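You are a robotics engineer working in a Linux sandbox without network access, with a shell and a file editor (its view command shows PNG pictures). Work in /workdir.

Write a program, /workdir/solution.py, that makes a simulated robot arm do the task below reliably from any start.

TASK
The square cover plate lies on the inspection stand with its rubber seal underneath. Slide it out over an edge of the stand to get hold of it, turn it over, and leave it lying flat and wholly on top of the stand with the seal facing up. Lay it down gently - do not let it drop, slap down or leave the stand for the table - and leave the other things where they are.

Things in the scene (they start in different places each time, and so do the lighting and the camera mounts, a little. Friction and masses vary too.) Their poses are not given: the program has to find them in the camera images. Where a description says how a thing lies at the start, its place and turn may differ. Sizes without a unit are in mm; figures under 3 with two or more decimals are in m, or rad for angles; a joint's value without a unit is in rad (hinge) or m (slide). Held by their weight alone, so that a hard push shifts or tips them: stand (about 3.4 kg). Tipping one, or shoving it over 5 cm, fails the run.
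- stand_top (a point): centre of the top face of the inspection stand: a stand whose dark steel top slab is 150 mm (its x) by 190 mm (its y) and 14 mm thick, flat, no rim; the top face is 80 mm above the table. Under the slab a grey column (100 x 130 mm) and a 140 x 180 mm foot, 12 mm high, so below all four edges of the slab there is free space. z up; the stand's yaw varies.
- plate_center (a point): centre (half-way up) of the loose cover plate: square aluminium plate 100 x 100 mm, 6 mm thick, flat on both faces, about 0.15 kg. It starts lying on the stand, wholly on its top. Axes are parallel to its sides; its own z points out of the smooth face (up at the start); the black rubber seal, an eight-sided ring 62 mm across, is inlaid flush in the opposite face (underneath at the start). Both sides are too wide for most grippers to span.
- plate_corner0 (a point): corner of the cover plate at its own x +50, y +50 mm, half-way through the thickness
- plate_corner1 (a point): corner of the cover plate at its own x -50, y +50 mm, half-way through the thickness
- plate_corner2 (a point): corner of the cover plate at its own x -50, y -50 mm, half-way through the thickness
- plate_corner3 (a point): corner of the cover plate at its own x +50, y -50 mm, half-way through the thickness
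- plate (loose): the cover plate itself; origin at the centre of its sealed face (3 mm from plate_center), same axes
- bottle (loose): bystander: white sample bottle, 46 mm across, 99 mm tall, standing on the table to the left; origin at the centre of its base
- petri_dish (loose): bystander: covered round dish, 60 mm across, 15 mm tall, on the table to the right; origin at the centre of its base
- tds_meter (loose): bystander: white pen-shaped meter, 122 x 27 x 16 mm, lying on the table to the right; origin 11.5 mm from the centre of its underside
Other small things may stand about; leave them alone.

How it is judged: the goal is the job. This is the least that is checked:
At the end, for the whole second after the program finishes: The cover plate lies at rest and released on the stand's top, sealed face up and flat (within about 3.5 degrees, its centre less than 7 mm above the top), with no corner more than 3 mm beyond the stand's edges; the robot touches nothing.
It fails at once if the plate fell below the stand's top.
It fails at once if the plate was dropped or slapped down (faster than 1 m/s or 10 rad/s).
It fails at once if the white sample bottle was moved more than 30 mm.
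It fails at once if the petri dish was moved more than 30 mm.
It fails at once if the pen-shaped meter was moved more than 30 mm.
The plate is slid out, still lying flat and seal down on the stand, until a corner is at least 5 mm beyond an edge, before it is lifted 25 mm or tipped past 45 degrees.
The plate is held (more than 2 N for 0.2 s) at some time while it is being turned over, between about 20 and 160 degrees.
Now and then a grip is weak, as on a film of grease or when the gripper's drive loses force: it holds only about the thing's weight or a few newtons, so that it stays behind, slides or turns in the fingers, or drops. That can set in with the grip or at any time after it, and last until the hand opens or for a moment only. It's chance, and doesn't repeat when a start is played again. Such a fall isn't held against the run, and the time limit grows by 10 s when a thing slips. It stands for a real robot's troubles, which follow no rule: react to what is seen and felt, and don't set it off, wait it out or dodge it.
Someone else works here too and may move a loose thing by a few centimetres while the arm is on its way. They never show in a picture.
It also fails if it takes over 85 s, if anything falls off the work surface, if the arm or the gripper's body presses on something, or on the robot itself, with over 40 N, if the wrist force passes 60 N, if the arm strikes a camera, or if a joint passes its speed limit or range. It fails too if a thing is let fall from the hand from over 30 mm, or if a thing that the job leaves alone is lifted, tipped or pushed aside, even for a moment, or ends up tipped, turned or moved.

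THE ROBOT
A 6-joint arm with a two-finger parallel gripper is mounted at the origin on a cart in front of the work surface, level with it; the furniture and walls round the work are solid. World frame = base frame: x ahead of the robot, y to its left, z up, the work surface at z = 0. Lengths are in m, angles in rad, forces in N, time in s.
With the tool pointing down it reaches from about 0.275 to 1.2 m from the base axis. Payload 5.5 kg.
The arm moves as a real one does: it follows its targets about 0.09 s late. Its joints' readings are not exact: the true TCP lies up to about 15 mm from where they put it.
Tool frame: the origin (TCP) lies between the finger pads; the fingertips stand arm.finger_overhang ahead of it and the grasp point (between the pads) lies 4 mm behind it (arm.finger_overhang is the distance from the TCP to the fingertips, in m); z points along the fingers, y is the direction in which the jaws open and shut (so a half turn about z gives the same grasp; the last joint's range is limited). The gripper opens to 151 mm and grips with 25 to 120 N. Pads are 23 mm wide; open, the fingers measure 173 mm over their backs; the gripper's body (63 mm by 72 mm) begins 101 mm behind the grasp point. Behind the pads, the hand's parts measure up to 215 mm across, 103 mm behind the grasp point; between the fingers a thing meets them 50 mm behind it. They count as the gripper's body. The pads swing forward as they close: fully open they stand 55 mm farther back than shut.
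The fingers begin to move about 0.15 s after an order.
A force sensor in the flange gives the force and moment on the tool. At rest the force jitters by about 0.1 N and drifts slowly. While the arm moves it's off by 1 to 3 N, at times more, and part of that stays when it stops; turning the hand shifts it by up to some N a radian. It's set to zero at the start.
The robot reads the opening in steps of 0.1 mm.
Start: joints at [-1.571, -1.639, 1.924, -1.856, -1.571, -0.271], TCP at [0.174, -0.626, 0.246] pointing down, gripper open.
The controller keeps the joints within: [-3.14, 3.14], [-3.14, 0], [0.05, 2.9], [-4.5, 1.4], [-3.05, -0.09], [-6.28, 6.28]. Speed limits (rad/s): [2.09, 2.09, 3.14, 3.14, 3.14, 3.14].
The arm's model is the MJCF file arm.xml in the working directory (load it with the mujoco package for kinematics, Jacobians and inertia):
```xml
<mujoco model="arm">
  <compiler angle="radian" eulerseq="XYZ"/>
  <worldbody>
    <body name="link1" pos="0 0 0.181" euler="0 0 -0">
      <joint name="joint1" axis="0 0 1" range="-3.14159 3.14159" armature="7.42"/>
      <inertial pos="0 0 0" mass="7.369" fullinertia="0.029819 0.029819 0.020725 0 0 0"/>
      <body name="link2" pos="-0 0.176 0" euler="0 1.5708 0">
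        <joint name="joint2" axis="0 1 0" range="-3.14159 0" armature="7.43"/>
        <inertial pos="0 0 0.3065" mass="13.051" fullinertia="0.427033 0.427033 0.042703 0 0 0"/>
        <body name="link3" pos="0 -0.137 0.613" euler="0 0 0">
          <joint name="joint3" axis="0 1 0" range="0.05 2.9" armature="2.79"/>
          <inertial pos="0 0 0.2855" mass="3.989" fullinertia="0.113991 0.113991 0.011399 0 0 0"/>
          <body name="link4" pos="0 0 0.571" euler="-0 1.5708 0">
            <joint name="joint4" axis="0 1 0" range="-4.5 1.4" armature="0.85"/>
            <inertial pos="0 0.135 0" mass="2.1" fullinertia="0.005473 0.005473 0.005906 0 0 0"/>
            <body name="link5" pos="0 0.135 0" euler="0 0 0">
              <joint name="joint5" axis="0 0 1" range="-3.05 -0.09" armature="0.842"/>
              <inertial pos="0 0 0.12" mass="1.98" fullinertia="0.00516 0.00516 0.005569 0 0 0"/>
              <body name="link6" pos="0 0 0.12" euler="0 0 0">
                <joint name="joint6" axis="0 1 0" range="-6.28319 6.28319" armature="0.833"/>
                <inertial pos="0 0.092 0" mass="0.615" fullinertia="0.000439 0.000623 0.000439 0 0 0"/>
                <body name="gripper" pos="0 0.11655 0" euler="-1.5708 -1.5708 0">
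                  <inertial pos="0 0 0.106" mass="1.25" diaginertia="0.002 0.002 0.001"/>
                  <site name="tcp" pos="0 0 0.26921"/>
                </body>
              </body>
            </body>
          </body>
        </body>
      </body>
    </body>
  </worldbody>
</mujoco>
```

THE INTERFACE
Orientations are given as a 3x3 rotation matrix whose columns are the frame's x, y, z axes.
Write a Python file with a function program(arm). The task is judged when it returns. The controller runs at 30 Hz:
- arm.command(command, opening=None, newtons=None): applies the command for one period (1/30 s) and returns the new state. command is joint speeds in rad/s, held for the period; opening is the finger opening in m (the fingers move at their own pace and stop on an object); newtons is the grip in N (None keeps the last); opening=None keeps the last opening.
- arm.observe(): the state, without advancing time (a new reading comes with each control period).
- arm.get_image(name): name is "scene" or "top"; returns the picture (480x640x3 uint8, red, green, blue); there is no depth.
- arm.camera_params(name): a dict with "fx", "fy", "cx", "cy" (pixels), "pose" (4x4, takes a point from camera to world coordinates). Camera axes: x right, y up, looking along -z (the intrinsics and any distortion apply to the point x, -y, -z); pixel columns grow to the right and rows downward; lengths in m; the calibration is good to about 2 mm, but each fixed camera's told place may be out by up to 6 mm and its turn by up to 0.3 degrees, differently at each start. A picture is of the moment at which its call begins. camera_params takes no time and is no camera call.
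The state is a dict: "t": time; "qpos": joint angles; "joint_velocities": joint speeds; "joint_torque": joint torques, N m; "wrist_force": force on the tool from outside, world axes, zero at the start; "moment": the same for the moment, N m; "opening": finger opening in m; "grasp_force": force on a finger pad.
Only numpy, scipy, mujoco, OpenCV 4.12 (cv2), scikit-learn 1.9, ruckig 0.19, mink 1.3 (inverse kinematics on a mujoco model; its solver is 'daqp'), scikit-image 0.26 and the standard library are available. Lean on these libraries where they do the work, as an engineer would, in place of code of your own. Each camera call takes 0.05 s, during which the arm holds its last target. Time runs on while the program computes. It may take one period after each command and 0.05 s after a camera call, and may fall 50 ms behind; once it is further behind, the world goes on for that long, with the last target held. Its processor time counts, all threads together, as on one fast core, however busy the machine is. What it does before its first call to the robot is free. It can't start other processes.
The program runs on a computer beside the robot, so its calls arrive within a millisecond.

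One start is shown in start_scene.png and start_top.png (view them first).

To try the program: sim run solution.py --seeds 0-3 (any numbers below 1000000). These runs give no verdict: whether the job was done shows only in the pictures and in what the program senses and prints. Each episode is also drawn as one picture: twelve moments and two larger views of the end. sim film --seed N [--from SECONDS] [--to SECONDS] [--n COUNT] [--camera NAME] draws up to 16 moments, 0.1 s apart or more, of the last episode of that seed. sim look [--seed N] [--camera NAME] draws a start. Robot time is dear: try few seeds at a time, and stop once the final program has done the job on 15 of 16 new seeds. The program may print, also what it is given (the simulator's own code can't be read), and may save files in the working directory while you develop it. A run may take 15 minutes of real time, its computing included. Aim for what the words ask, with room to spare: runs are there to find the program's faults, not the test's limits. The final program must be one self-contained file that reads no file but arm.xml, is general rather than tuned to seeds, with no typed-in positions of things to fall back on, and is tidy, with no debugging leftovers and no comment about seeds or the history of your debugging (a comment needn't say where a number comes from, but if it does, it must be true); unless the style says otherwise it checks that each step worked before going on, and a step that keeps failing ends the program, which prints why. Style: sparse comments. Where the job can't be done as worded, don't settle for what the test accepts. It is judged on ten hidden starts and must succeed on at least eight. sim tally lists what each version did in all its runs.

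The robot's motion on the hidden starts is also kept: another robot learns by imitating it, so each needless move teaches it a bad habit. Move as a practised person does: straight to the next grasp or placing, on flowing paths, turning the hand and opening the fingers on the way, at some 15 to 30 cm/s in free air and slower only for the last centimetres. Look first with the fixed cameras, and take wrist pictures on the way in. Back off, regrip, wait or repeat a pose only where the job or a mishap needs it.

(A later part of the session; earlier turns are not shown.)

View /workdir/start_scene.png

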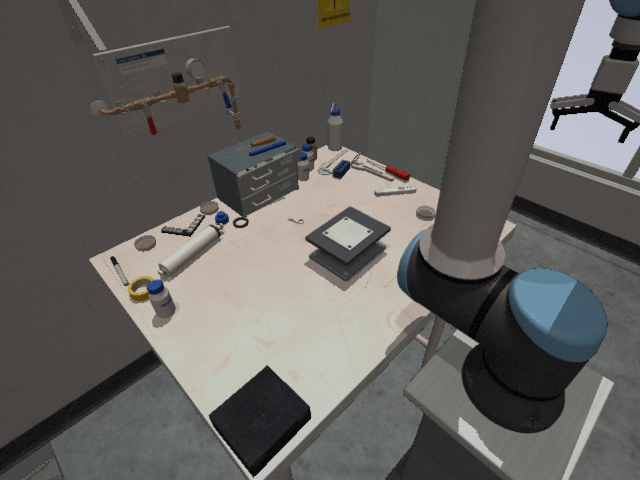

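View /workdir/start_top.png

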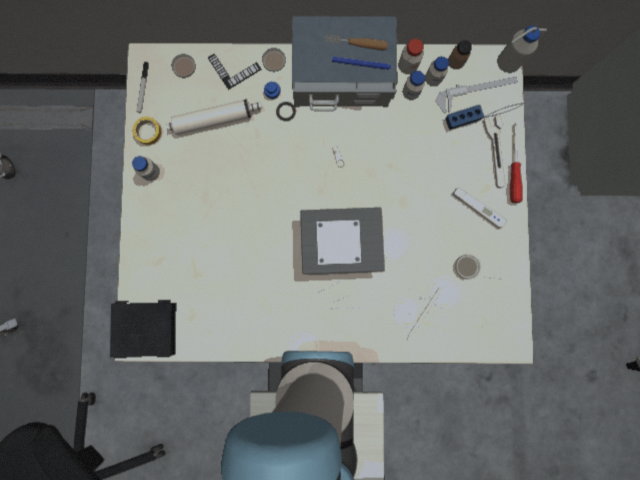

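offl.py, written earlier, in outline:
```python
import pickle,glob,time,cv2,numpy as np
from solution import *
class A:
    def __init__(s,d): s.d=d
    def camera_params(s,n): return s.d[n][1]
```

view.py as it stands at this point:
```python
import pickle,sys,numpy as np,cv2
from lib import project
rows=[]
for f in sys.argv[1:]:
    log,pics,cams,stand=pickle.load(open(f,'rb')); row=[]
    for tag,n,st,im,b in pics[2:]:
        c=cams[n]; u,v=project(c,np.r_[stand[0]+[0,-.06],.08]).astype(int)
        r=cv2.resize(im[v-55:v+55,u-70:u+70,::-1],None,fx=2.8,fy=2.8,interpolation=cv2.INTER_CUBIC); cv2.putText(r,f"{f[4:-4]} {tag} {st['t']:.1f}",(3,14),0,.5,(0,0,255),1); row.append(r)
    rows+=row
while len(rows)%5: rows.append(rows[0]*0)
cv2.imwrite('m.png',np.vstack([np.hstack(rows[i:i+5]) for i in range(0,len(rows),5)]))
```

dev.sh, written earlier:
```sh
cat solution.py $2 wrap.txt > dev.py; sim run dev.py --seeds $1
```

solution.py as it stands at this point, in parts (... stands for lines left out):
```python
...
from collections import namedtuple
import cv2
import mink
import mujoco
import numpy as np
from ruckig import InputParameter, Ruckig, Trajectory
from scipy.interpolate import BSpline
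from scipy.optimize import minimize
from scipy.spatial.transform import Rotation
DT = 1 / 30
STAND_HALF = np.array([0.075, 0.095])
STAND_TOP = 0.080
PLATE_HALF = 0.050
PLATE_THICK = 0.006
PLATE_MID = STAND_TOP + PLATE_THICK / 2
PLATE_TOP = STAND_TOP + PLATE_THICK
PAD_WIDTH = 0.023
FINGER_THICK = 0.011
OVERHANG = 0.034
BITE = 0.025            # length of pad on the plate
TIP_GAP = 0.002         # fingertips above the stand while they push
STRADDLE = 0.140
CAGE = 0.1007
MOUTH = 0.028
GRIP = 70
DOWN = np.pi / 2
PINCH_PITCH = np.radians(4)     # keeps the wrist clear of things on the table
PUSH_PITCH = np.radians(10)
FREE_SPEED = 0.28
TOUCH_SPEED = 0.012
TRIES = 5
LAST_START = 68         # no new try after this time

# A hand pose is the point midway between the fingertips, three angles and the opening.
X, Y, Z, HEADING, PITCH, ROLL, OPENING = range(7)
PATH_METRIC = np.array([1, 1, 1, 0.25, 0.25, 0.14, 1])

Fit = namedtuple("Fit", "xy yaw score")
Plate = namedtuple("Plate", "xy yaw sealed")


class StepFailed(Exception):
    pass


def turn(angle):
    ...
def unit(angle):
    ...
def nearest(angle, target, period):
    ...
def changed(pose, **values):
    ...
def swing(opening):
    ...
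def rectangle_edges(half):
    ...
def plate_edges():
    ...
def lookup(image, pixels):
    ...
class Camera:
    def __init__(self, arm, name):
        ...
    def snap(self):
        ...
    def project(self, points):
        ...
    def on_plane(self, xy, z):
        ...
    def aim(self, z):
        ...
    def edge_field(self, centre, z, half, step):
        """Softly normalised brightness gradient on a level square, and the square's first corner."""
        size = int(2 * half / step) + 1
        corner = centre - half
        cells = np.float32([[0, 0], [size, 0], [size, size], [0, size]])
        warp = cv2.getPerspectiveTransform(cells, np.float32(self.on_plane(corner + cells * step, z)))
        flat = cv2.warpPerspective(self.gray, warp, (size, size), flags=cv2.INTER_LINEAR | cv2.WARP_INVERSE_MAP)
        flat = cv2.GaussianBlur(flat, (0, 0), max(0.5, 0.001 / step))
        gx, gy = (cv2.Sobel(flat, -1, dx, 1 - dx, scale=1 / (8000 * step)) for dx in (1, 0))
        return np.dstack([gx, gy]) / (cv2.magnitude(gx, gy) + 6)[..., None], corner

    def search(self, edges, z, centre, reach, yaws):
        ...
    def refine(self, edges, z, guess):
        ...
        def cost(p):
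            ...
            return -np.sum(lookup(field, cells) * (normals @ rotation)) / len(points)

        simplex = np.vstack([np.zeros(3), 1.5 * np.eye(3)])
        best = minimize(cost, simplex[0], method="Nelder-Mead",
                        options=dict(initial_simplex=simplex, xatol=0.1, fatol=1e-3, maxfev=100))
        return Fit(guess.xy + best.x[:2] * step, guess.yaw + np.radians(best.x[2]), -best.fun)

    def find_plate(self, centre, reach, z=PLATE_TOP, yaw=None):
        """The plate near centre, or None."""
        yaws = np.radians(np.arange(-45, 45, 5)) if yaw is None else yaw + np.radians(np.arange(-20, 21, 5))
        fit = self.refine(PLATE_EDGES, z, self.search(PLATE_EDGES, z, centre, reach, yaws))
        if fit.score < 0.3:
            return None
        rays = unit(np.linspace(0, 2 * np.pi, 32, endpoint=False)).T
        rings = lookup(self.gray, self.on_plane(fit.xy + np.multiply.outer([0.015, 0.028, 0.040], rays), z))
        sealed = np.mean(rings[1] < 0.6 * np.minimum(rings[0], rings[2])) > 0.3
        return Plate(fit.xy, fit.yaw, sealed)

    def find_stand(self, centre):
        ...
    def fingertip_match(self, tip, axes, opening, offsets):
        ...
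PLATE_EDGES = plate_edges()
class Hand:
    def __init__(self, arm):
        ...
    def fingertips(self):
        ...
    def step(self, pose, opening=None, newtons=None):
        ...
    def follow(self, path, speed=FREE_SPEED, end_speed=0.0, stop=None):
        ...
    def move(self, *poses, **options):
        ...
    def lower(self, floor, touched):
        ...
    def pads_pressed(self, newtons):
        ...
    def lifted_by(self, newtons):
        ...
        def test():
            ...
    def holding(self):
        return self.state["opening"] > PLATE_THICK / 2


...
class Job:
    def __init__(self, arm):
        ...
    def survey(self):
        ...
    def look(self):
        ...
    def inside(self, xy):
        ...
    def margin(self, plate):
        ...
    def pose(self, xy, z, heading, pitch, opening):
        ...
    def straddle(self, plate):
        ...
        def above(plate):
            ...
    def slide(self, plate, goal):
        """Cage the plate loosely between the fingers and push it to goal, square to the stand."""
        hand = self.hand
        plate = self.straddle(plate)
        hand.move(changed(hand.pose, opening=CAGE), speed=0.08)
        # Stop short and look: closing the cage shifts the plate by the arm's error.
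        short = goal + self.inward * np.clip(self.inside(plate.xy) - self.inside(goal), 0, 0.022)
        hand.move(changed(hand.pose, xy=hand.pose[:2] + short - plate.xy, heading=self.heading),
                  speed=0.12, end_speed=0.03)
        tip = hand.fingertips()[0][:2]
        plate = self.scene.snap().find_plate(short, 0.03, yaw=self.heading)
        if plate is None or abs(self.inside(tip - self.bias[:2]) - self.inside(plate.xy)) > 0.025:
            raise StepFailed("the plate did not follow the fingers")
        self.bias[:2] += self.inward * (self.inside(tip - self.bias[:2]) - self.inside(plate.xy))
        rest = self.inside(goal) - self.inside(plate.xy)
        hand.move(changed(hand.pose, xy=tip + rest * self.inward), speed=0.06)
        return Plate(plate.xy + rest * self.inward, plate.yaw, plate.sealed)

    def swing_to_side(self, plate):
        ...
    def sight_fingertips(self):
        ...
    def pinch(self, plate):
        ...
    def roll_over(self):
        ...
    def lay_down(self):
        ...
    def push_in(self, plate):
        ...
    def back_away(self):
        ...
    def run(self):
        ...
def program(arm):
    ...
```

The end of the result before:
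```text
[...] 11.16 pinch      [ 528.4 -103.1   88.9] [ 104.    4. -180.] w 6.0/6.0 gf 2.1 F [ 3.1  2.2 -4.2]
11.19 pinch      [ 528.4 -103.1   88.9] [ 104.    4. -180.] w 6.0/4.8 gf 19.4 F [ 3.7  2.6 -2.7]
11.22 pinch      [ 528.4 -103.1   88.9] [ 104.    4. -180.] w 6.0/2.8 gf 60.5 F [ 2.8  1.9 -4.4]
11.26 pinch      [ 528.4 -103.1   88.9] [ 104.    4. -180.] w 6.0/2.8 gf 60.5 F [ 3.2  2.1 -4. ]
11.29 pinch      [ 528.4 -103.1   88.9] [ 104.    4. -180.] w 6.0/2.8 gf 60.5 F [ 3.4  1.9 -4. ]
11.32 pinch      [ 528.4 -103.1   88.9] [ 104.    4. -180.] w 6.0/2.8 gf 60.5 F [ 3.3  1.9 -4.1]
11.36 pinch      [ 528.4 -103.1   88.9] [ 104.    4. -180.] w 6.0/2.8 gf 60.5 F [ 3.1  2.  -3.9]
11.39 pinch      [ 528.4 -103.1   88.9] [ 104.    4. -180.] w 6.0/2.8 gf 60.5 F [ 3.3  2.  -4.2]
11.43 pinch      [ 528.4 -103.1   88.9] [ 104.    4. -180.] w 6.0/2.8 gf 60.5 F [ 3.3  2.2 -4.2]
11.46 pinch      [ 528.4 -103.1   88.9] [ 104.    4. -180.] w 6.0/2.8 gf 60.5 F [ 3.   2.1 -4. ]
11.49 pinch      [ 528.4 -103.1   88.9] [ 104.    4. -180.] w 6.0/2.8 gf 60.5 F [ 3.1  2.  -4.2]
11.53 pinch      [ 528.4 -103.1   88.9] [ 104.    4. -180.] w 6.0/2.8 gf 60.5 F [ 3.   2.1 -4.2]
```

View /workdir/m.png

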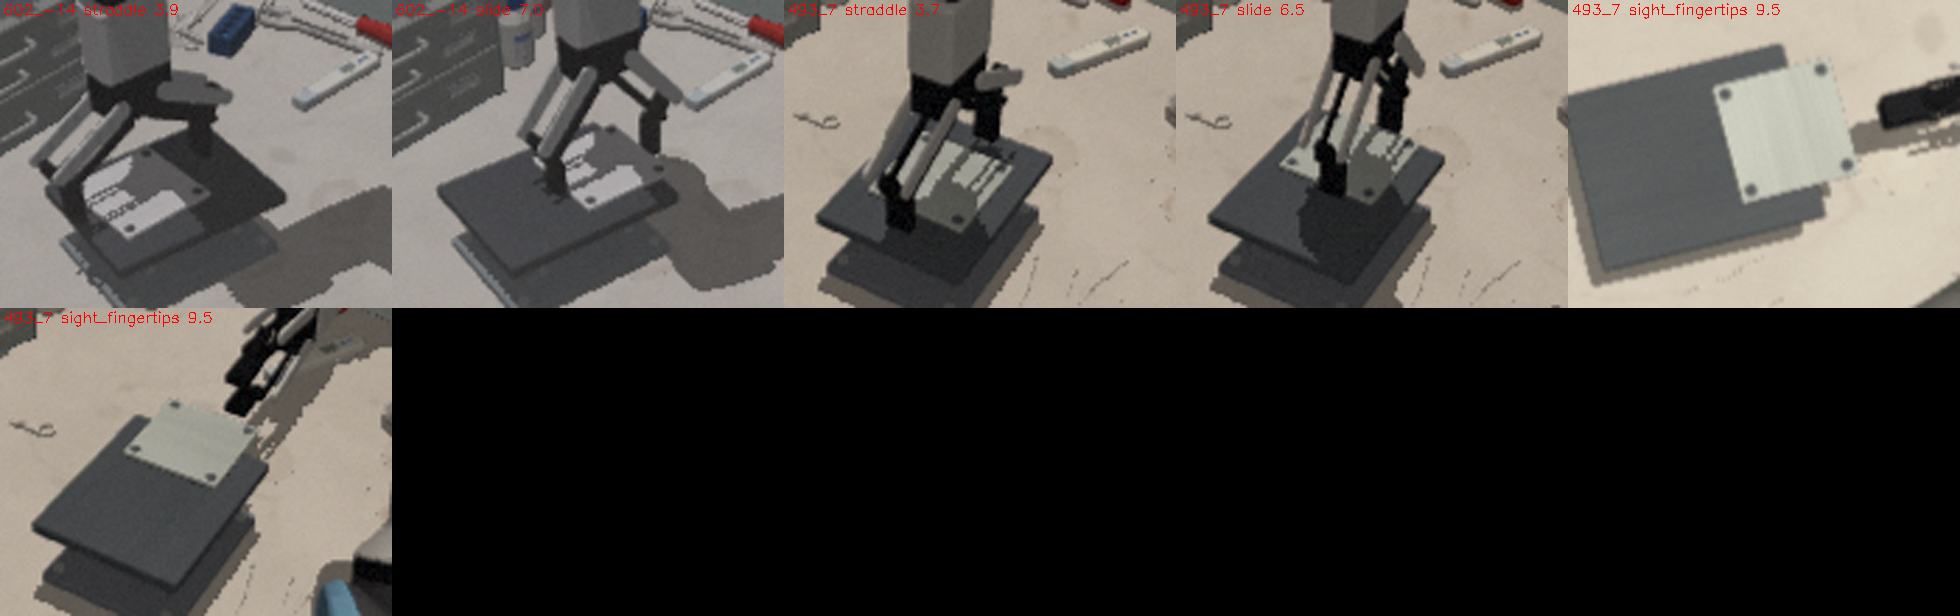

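```bash
cd /workdir; cat > offl2.py <<'E'
import pickle,glob,sys,time,cv2,numpy as np
from solution import *
from offl import A
def mk(k,eps,off):
  def edge_field(self, centre, z, half, step):
        size = int(2 * half / step) + 1
        corner = centre - half
        cells = np.float32([[0, 0], [size, 0], [size, size], [0, size]])
        warp = cv2.getPerspectiveTransform(cells, np.float32(self.on_plane(corner + cells * step, z)))
        flat = cv2.warpPerspective(self.gray, warp, (size, size), flags=cv2.INTER_LINEAR | cv2.WARP_INVERSE_MAP)
        flat = cv2.GaussianBlur(flat, (0, 0), max(0.5, 0.001 / step))
        gx, gy = (cv2.Sobel(flat, -1, dx, 1 - dx, scale=1 / (8000 * step)) for dx in (1, 0))
        return np.dstack([gx, gy]) / (cv2.magnitude(gx, gy) + eps+k*flat)[..., None], corner
  return edge_field
for k,eps in ((0,6),(0,2),(.02,0.5),(.01,.5)):
  Camera.edge_field=mk(k,eps,0); print(k,eps)
  for f in glob.glob('d/r_*'):
    log,pics,cams,stand=pickle.load(open(f,'rb'))
    for tag,n,st,im,b in pics[2:]:
        c=Camera(A({n:(im,cams[n])}),n).snap(); c.origin=cams[n]['origin']
        Y=np.radians(np.arange(-45,45,5))
        g=c.search(PLATE_EDGES,PLATE_TOP,stand[0],.12,Y); fit=c.refine(PLATE_EDGES,PLATE_TOP,g)
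        o=[c.refine(PLATE_EDGES,PLATE_TOP,c.search(PLATE_EDGES,PLATE_TOP,fit.xy+d,.03,Y)).score for d in np.array([[.05,0],[-.05,0],[0,.05],[0,-.05]])]
        print('  ',f,tag,n,((fit.xy-stand[0])@turn(stand[1])*1000).round(1),round(np.degrees(fit.yaw-stand[1]),1),round(g.score,2),round(fit.score,2),'false',round(max(o),2))
E
python offl2.py
```

```text
0 6
   d/r_602_-14.pkl straddle scene [ 7.5 25.4] 6.0 0.36 0.48 false 0.23
   d/r_602_-14.pkl slide scene [  1.2 -52.8] 1.6 0.24 0.3 false 0.19
   d/r_493_7.pkl straddle scene [-0.9 -2.4] -1.2 0.28 0.39 false 0.22
   d/r_493_7.pkl slide scene [  2.2 -41.2] -0.2 0.31 0.39 false 0.24
   d/r_493_7.pkl sight_fingertips top [  3.3 -78.8] 1.1 0.44 0.56 false 0.21
   d/r_493_7.pkl sight_fingertips scene [  3.2 -79. ] 0.8 0.38 0.46 false 0.21
0 2
   d/r_602_-14.pkl straddle scene [ 7.4 25.4] 6.1 0.52 0.64 false 0.3
   d/r_602_-14.pkl slide scene [  0.8 -52.7] 1.2 0.34 0.4 false 0.21
   d/r_493_7.pkl straddle scene [-0.9 -2.4] -1.3 0.41 0.51 false 0.29
   d/r_493_7.pkl slide scene [  2.3 -41.1] -0.3 0.43 0.51 false 0.31
   d/r_493_7.pkl sight_fingertips top [  3.5 -78.5] 1.3 0.57 0.67 false 0.27
   d/r_493_7.pkl sight_fingertips scene [  3.3 -78.9] 0.7 0.51 0.57 false 0.26
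0.02 0.5
   d/r_602_-14.pkl straddle scene [ 7.4 25.3] 6.2 0.5 0.63 false 0.26
   d/r_602_-14.pkl slide scene [  0.9 -52.5] 1.4 0.33 0.38 false 0.23
   d/r_493_7.pkl straddle scene [-1.  -2.4] -1.2 0.4 0.49 false 0.3
   d/r_493_7.pkl slide scene [  2.2 -41.1] -0.2 0.43 0.51 false 0.3
   d/r_493_7.pkl sight_fingertips top [  3.4 -78.7] 1.2 0.52 0.63 false 0.24
   d/r_493_7.pkl sight_fingertips scene [  3.3 -78.9] 0.8 0.48 0.55 false 0.25
0.01 0.5
   d/r_602_-14.pkl straddle scene [ 7.3 25.3] 6.1 0.56 0.68 false 0.3
   d/r_602_-14.pkl slide scene [  0.7 -52.3] 1.1 0.36 0.42 false 0.25
   d/r_493_7.pkl straddle scene [-1.  -2.6] -1.3 0.44 0.54 false 0.3
   d/r_493_7.pkl slide scene [  2.3 -41.1] -0.2 0.47 0.54 false 0.32
   d/r_493_7.pkl sight_fingertips top [  3.5 -78.5] 1.3 0.57 0.68 false 0.27
   d/r_493_7.pkl sight_fingertips scene [  3.3 -78.8] 0.8 0.53 0.59 false 0.27
```

```bash
cd /workdir; python - <<'E'
s=open('solution.py').read()
def rep(a,b):
    global s
    assert s.count(a)==1,(a,s.count(a)); s=s.replace(a,b)
rep("(cv2.magnitude(gx, gy) + 6)","(cv2.magnitude(gx, gy) + 2.5)")
rep("def find_plate(self, centre, reach, z=PLATE_TOP, yaw=None):","def find_plate(self, centre, reach, z=PLATE_TOP, yaw=None, least=0.33):")
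rep("if fit.score < 0.3:","if fit.score < least:")
rep('''Plate = namedtuple("Plate", "xy yaw sealed")''','''Plate = namedtuple("Plate", "xy yaw sealed score", defaults=[0])''')
rep("return Plate(fit.xy, fit.yaw, sealed)","return Plate(fit.xy, fit.yaw, bool(sealed), round(float(fit.score), 2))")
rep("find_plate(short, 0.03, yaw=self.heading)","find_plate(short, 0.024, yaw=self.heading, least=0.25)")
rep("return Plate(plate.xy + rest * self.inward, plate.yaw, plate.sealed)","return plate._replace(xy=plate.xy + rest * self.inward)")
rep('''self.state["opening"] > PLATE_THICK / 2''','''self.state["opening"] > 0.001''')
rep("GRIP = 70","GRIP = 50")
open('solution.py','w').write(s)
E
sh dev.sh 0-2
```

```text
seed 0: ran (15.09 s, 0.21 s of it while the program computed)
  peaks (forces smoothed over 0.04 s; joint_speed as a share of its limit): {'wrist_N': 10.45, 'joint_speed': 0.63}
  printed:
      0.3 survey bias [0. 0. 0.] dF [0. 0. 0.] gf 0-0 w 0.0 -> [ 8.5 25.6] 6.5 (False, 0.88)
      5.2 straddle bias [0.  0.  7.7] dF [16.  5. 17.] gf 0-8 w 140.1 -> [ 7.7 25.6] 6.3 (False, 0.62)
      7.6 slide bias [-0.2 -0.6  7.7] dF [16.  6. 17.] gf 0-8 w 100.7 -> [  0.5 -79. ] 1.4 (False, 0.39)
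      9.7 swing_to_side bias [-0.2 -0.6  7.7] dF [3. 6. 6.] gf 0-0 w 28.1 -> None
      9.8 sight_fingertips bias [ 0.8 -2.6  0.7] dF [0. 0. 0.] gf 0-0 w 0.0 -> None
     11.4 pinch bias [ 0.8 -2.6  0.7] dF [2. 2. 2.] gf 0-50 w 3.1 -> None
     13.7 roll_over bias [ 0.8 -2.6  0.7] dF [17.  5. 14.] gf 50-50 w 2.9 -> None
     13.8 lay_down bias [ 0.8 -2.6  0.7] dF [0. 0. 0.] gf 0-0 w 0.0 -> EXC
    Stopped: the plate is not seal up in the fingers.
    d/r_602_-14.pkl -14.0
seed 1: ran (14.86 s, 0.21 s of it while the program computed)
  peaks (forces smoothed over 0.04 s; joint_speed as a share of its limit): {'wrist_N': 11.55, 'joint_speed': 0.63}
  printed:
      0.3 survey bias [0. 0. 0.] dF [0. 0. 0.] gf 0-0 w 0.0 -> [-1.  -2.9] -1.2 (False, 0.86)
      5.0 straddle bias [0.  0.  7.7] dF [11. 13. 18.] gf 0-9 w 140.1 -> [-1.3 -2.5] -1.3 (False, 0.5)
      7.3 slide bias [  2.9 -12.9   7.7] dF [11. 13. 18.] gf 0-9 w 100.7 -> [  2.2 -79. ] -0.2 (False, 0.5)
      9.4 swing_to_side bias [  2.9 -12.9   7.7] dF [3. 9. 5.] gf 0-1 w 28.1 -> None
      9.5 sight_fingertips bias [ 8.9 -9.9 -1.3] dF [0. 0. 0.] gf 0-0 w 0.0 -> None
     11.2 pinch bias [ 8.9 -9.9 -1.3] dF [2. 3. 3.] gf 0-50 w 3.1 -> None
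     13.5 roll_over bias [ 8.9 -9.9 -1.3] dF [13.  4.  7.] gf 50-50 w 2.9 -> None
     13.6 lay_down bias [ 8.9 -9.9 -1.3] dF [0. 0. 0.] gf 0-0 w 0.0 -> EXC
    Stopped: the plate is not seal up in the fingers.
    d/r_493_7.pkl 13.0
seed 2: ran (15.07 s, 0.22 s of it while the program computed)
  peaks (forces smoothed over 0.04 s; joint_speed as a share of its limit): {'wrist_N': 9.41, 'joint_speed': 0.63}
  printed:
      0.3 survey bias [0. 0. 0.] dF [0. 0. 0.] gf 0-0 w 0.0 -> [-5.2  8.6] 6.5 (False, 0.87)
      5.2 straddle bias [0.  0.  7.2] dF [10.  6. 18.] gf 0-8 w 140.1 -> [-6.3  8.5] 7.0 (False, 0.62)
      7.6 slide bias [-0.9 -4.5  7.2] dF [10.  7. 18.] gf 0-8 w 100.7 -> [ -0.4 -79. ] 0.5 (False, 0.47)
      9.7 swing_to_side bias [-0.9 -4.5  7.2] dF [2. 5. 3.] gf 0-0 w 28.1 -> None
      9.8 sight_fingertips bias [-1.9 -4.5 -0.8] dF [0. 0. 0.] gf 0-0 w 0.0 -> None
     11.4 pinch bias [-1.9 -4.5 -0.8] dF [1. 3. 3.] gf 0-50 w 3.1 -> None
     13.7 roll_over bias [-1.9 -4.5 -0.8] dF [5. 4. 6.] gf 50-50 w 3.1 -> None
     13.8 lay_down bias [-1.9 -4.5 -0.8] dF [0. 0. 0.] gf 0-0 w 0.0 -> EXC
    Stopped: the plate is not seal up in the fingers.
    d/r_487_66.pkl -12.0
seed 0 drawn, picture: /workdir/pics/film_10_0.png
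seed 1 drawn, picture: /workdir/pics/film_10_1.png
seed 2 drawn, picture: /workdir/pics/film_10_2.png
3 run
```

```bash
cd /workdir; python view.py d/r_*; python - <<'E'
import pickle,glob,cv2,numpy as np
from solution import *
from offl import A
R=[]
for f in glob.glob('d/r_*'):
    log,pics,cams,stand=pickle.load(open(f,'rb')); tag,n,st,im,b=pics[-1]
    c=Camera(A({n:(im,cams[n])}),n).snap(); p=c.find_plate(stand[0],.12,z=.097,least=0); print(p,(p.xy-stand[0])@turn(stand[1]))
    g=np.stack(np.meshgrid(np.arange(-60,60.1,.25),np.arange(-60,60.1,.25)),-1)/1000@turn(p.yaw).T+p.xy
    R.append(lookup(im[...,::-1].copy(),c.on_plane(g,.097)))
    rays=unit(np.linspace(0,6.28,32)).T; print(np.median(lookup(c.gray,c.on_plane(p.xy+np.multiply.outer(np.arange(14,44,2)/1000,rays),.097)),1).round())
cv2.imwrite('m2.png',np.hstack(R))
E
```

View /workdir/m.png

View /workdir/m2.png

```text
Plate(xy=array([ 0.58387348, -0.09043451]), yaw=np.float64(-0.2457540545933639), sealed=False, score=0.82) [ 0.00118318 -0.07801382]
[208. 207. 207. 208. 208. 208. 207. 203. 184. 148. 165. 174. 183. 203.
 208.]
Plate(xy=array([ 0.51272546, -0.06898737]), yaw=np.float64(0.2408328209551277), sealed=False, score=0.64) [ 0.00264296 -0.07842931]
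[199. 199. 199. 199. 199. 198. 197. 194. 174. 143. 166. 168. 165. 190.
 197.]
Plate(xy=array([ 0.47080722, -0.00984366]), yaw=np.float64(-0.20168775931647032), sealed=False, score=0.83) [-0.0005874  -0.07798517]
[195. 195. 195. 194. 194. 195. 194. 190. 174. 145. 156. 163. 167. 186.
 191.]
```

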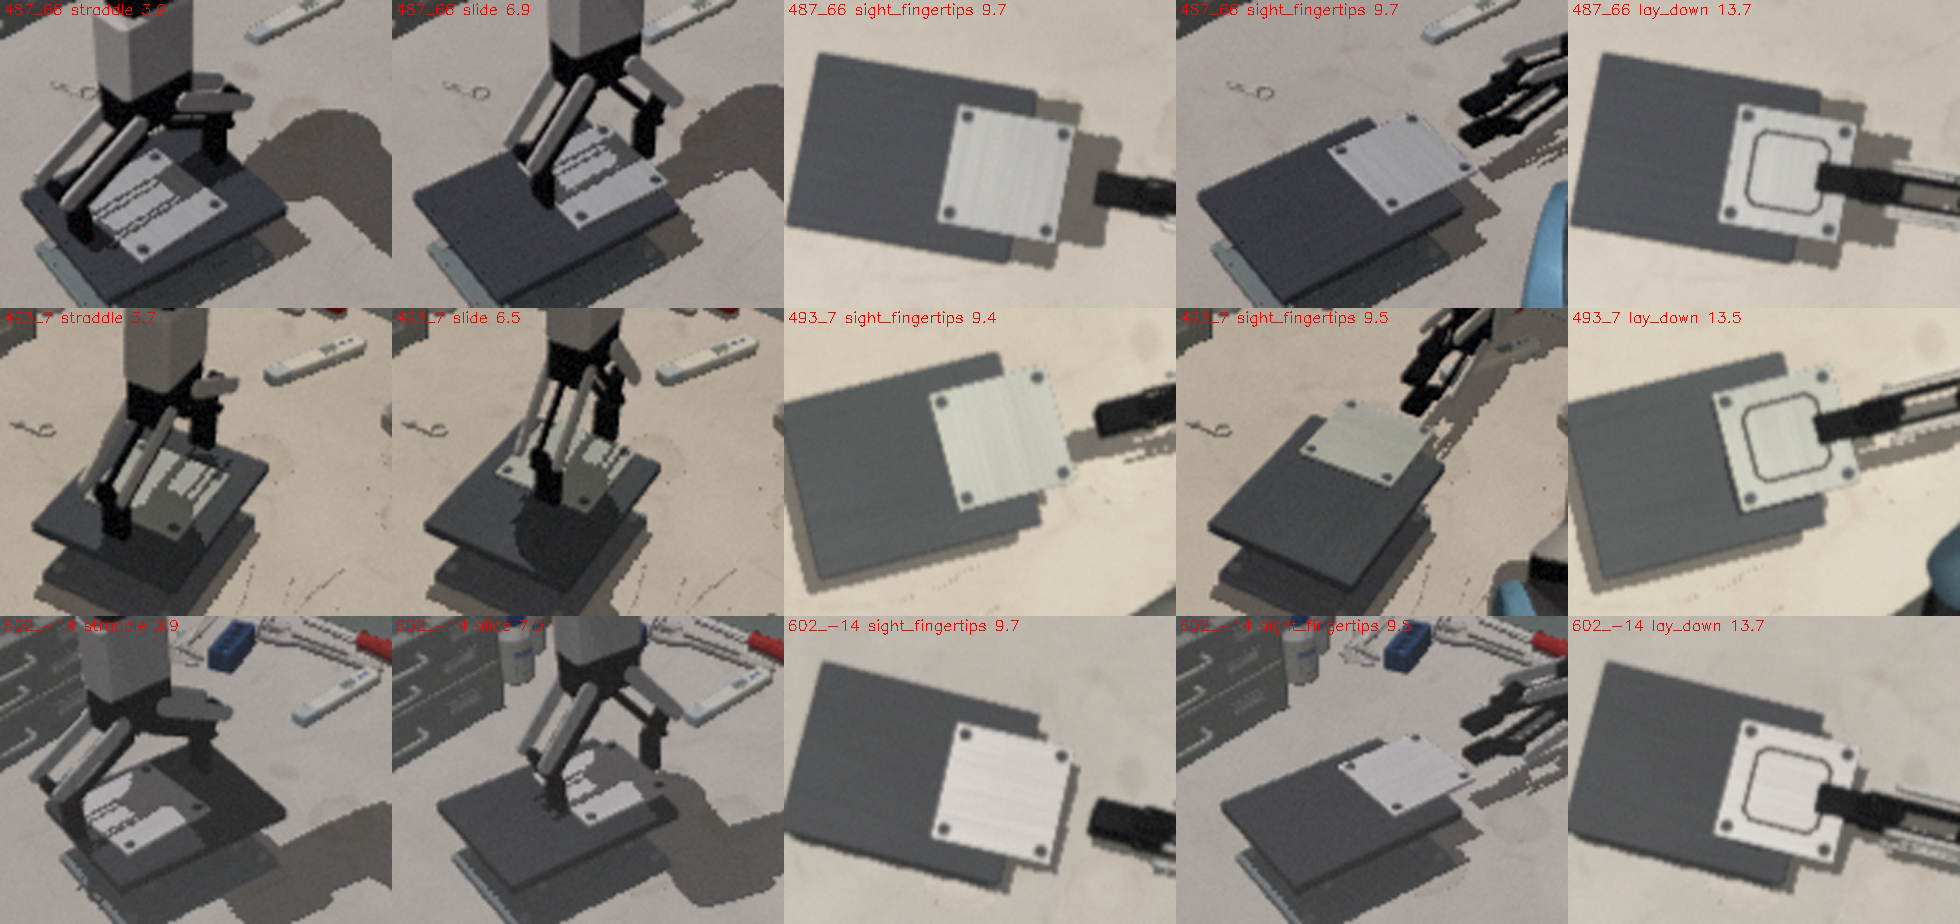

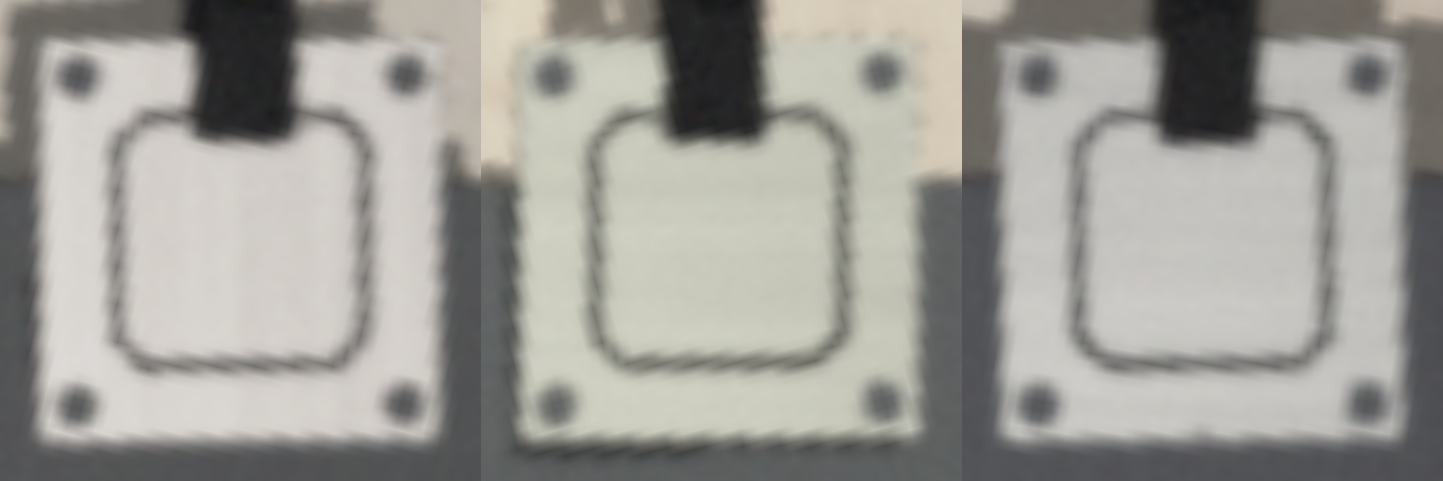

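```bash
cd /workdir; python - <<'E'
s=open('solution.py').read()
def rep(a,b):
    global s
    assert s.count(a)==1,(a,s.count(a)); s=s.replace(a,b)
rep('''        rays = unit(np.linspace(0, 2 * np.pi, 32, endpoint=False)).T
        rings = lookup(self.gray, self.on_plane(fit.xy + np.multiply.outer([0.015, 0.028, 0.040], rays), z))
        sealed = np.mean(rings[1] < 0.6 * np.minimum(rings[0], rings[2])) > 0.3
''','''        # The seal shows as a thin dark line 31 mm from the centre, parallel to the sides.
        along, normals = rectangle_edges(0.020)
        across = along + np.multiply.outer(np.linspace(0.005, 0.017, 7), normals)
        gray = lookup(self.gray, self.on_plane(fit.xy + across @ turn(fit.yaw).T, z))
        sealed = np.mean(gray[2:5].min(0) < 0.8 * np.minimum(gray[0], gray[-1])) > 0.4
''')
open('solution.py','w').write(s)
E
sh dev.sh 0-3;  python view.py d/r_*
```

View /workdir/m.png

```text
seed 0: ran (19.75 s, 0.22 s of it while the program computed)
  peaks (forces smoothed over 0.04 s; joint_speed as a share of its limit): {'wrist_N': 10.45, 'joint_speed': 0.63}
  printed:
      0.3 survey bias [0. 0. 0.] dF [0. 0. 0.] gf 0-0 w 0.0 -> [ 8.5 25.6] 6.5 (False, 0.88)
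      5.2 straddle bias [0.  0.  7.7] dF [16.  6. 17.] gf 0-8 w 140.1 -> [ 7.5 25.5] 6.2 (False, 0.62)
      7.6 slide bias [-0.2 -0.9  7.7] dF [16.  6. 17.] gf 0-8 w 100.7 -> [  0.9 -79. ] 1.2 (False, 0.38)
      9.7 swing_to_side bias [-0.2 -0.9  7.7] dF [3. 6. 6.] gf 0-0 w 28.1 -> None
      9.8 sight_fingertips bias [ 0.8 -2.9  0.7] dF [0. 0. 0.] gf 0-0 w 0.0 -> None
     11.4 pinch bias [ 0.8 -2.9  0.7] dF [2. 2. 2.] gf 0-50 w 3.1 -> None
     13.8 roll_over bias [ 0.8 -2.9  0.7] dF [18.  5. 14.] gf 50-50 w 2.9 -> None
     15.7 lay_down bias [ 0.8 -2.9 -1.8] dF [2. 4. 5.] gf 0-51 w 27.6 -> [ -0.  -76.1] 0.0 (True, 0)
     17.6 push_in bias [ 0.8 -2.9 -1.8] dF [2. 6. 7.] gf 0-3 w -0.0 -> None
     18.4 back_away bias [ 0.8 -2.9 -1.8] dF [2. 5. 4.] gf 0-2 w -0.0 -> None
     18.4 look bias [ 0.8 -2.9 -1.8] dF [0. 0. 0.] gf 0-0 w 0.0 -> [ -0.3 -26.7] -1.0 (True, 0.89)
    Plate(xy=array([ 0.59485372, -0.04032281]), yaw=np.float64(-0.2626334325053066), sealed=True, score=0.89) 0.017388776854080162
    d/r_602_-14.pkl -14.0
seed 1: ran (19.62 s, 0.22 s of it while the program computed)
  peaks (forces smoothed over 0.04 s; joint_speed as a share of its limit): {'wrist_N': 11.55, 'joint_speed': 0.63}
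  printed:
      0.3 survey bias [0. 0. 0.] dF [0. 0. 0.] gf 0-0 w 0.0 -> [-1.  -2.9] -1.2 (False, 0.86)
      5.0 straddle bias [0.  0.  7.7] dF [11. 13. 18.] gf 0-9 w 140.1 -> [-1.2 -2.2] -1.2 (False, 0.5)
      7.3 slide bias [  3.  -13.2   7.7] dF [11. 13. 18.] gf 0-9 w 100.7 -> [  2.3 -79. ] -0.1 (False, 0.49)
      9.4 swing_to_side bias [  3.  -13.2   7.7] dF [4. 9. 5.] gf 0-1 w 28.1 -> None
      9.6 sight_fingertips bias [  9.  -10.2  -1.3] dF [0. 0. 0.] gf 0-0 w 0.0 -> None
     11.2 pinch bias [  9.  -10.2  -1.3] dF [2. 2. 3.] gf 0-50 w 2.9 -> None
     13.5 roll_over bias [  9.  -10.2  -1.3] dF [13.  6.  8.] gf 35-50 w 2.9 -> None
     15.5 lay_down bias [  9.  -10.2  -1.9] dF [2. 3. 3.] gf 0-50 w 27.6 -> [ -0.  -76.6] 0.0 (True, 0)
     17.5 push_in bias [  9.  -10.2  -1.9] dF [2. 4. 3.] gf 0-1 w 0.0 -> None
     18.3 back_away bias [  9.  -10.2  -1.9] dF [2. 2. 2.] gf 0-0 w 0.0 -> None
     18.3 look bias [  9.  -10.2  -1.9] dF [0. 0. 0.] gf 0-0 w 0.0 -> [ -0.8 -27.8] -0.8 (True, 0.88)
    Plate(xy=array([ 0.49814759, -0.020331  ]), yaw=np.float64(0.20850630537046563), sealed=True, score=0.88) 0.016536866353632232
    d/r_493_7.pkl 13.0
seed 2: ran (18.57 s, 0.22 s of it while the program computed)
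  peaks (forces smoothed over 0.04 s; joint_speed as a share of its limit): {'wrist_N': 9.41, 'joint_speed': 0.63}
  printed:
      0.3 survey bias [0. 0. 0.] dF [0. 0. 0.] gf 0-0 w 0.0 -> [-5.2  8.6] 6.5 (False, 0.87)
      5.2 straddle bias [0.  0.  7.2] dF [10.  6. 18.] gf 0-8 w 140.1 -> [-6.3  8.5] 7.0 (False, 0.62)
      7.6 slide bias [-0.9 -4.5  7.2] dF [10.  7. 18.] gf 0-8 w 100.7 -> [ -0.4 -79. ] 0.5 (False, 0.47)
      9.7 swing_to_side bias [-0.9 -4.5  7.2] dF [2. 5. 3.] gf 0-0 w 28.1 -> None
      9.8 sight_fingertips bias [-1.9 -4.5 -0.8] dF [0. 0. 0.] gf 0-0 w 0.0 -> None
     11.4 pinch bias [-1.9 -4.5 -0.8] dF [1. 3. 3.] gf 0-50 w 3.1 -> None
     13.7 roll_over bias [-1.9 -4.5 -0.8] dF [5. 4. 6.] gf 50-50 w 3.1 -> None
     15.6 lay_down bias [-1.9 -4.5 -3.4] dF [2. 4. 5.] gf 0-51 w 27.6 -> [ -0. -76.] 0.0 (True, 0)
     17.3 push_in bias [-1.9 -4.5 -3.4] dF [2. 7. 8.] gf 0-3 w -0.0 -> EXC
    Stopped: the fingers met the stand while pushing.
    d/r_487_66.pkl -12.0
seed 3: ran (19.37 s, 0.24 s of it while the program computed)
  peaks (forces smoothed over 0.04 s; joint_speed as a share of its limit): {'wrist_N': 11.15, 'joint_speed': 0.63}
  printed:
      0.3 survey bias [0. 0. 0.] dF [0. 0. 0.] gf 0-0 w 0.0 -> [-4.5 12.4] 10.6 (False, 0.88)
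      5.1 straddle bias [0.  0.  8.1] dF [11.  6. 17.] gf 0-8 w 140.1 -> [-5.1 13.3] 10.5 (False, 0.49)
      7.4 slide bias [-0.   1.2  8.1] dF [11.  6. 17.] gf 0-8 w 100.7 -> [  2.2 -79. ] 2.2 (False, 0.32)
      9.5 swing_to_side bias [-0.   1.2  8.1] dF [3. 4. 3.] gf 0-1 w 28.1 -> None
      9.6 sight_fingertips bias [ 4.   2.2 -0.9] dF [0. 0. 0.] gf 0-0 w 0.0 -> None
     11.3 pinch bias [ 4.   2.2 -0.9] dF [2. 2. 2.] gf 0-50 w 2.9 -> None
     13.6 roll_over bias [ 4.   2.2 -0.9] dF [5. 3. 5.] gf 50-51 w 2.9 -> None
     15.3 lay_down bias [ 4.   2.2 -1. ] dF [1. 4. 3.] gf 0-51 w 27.6 -> [ -0.  -76.6] 0.0 (True, 0)
     17.2 push_in bias [ 4.   2.2 -1. ] dF [2. 4. 4.] gf 0-1 w 0.0 -> None
     18.0 back_away bias [ 4.   2.2 -1. ] dF [2. 2. 2.] gf 0-0 w 0.0 -> None
     18.1 look bias [ 4.   2.2 -1. ] dF [0. 0. 0.] gf 0-0 w 0.0 -> [ -0.6 -27.2] -0.6 (True, 0.89)
    Plate(xy=array([ 0.60267418, -0.05896841]), yaw=np.float64(0.031591700190924055), sealed=True, score=0.89) 0.017255375933981354
    d/r_602_-32.pkl 2.0
seed 0 drawn, picture: /workdir/pics/film_14_0.png
seed 1 drawn, picture: /workdir/pics/film_14_1.png
seed 2 drawn, picture: /workdir/pics/film_14_2.png
seed 3 drawn, picture: /workdir/pics/film_14_3.png
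4 run
```

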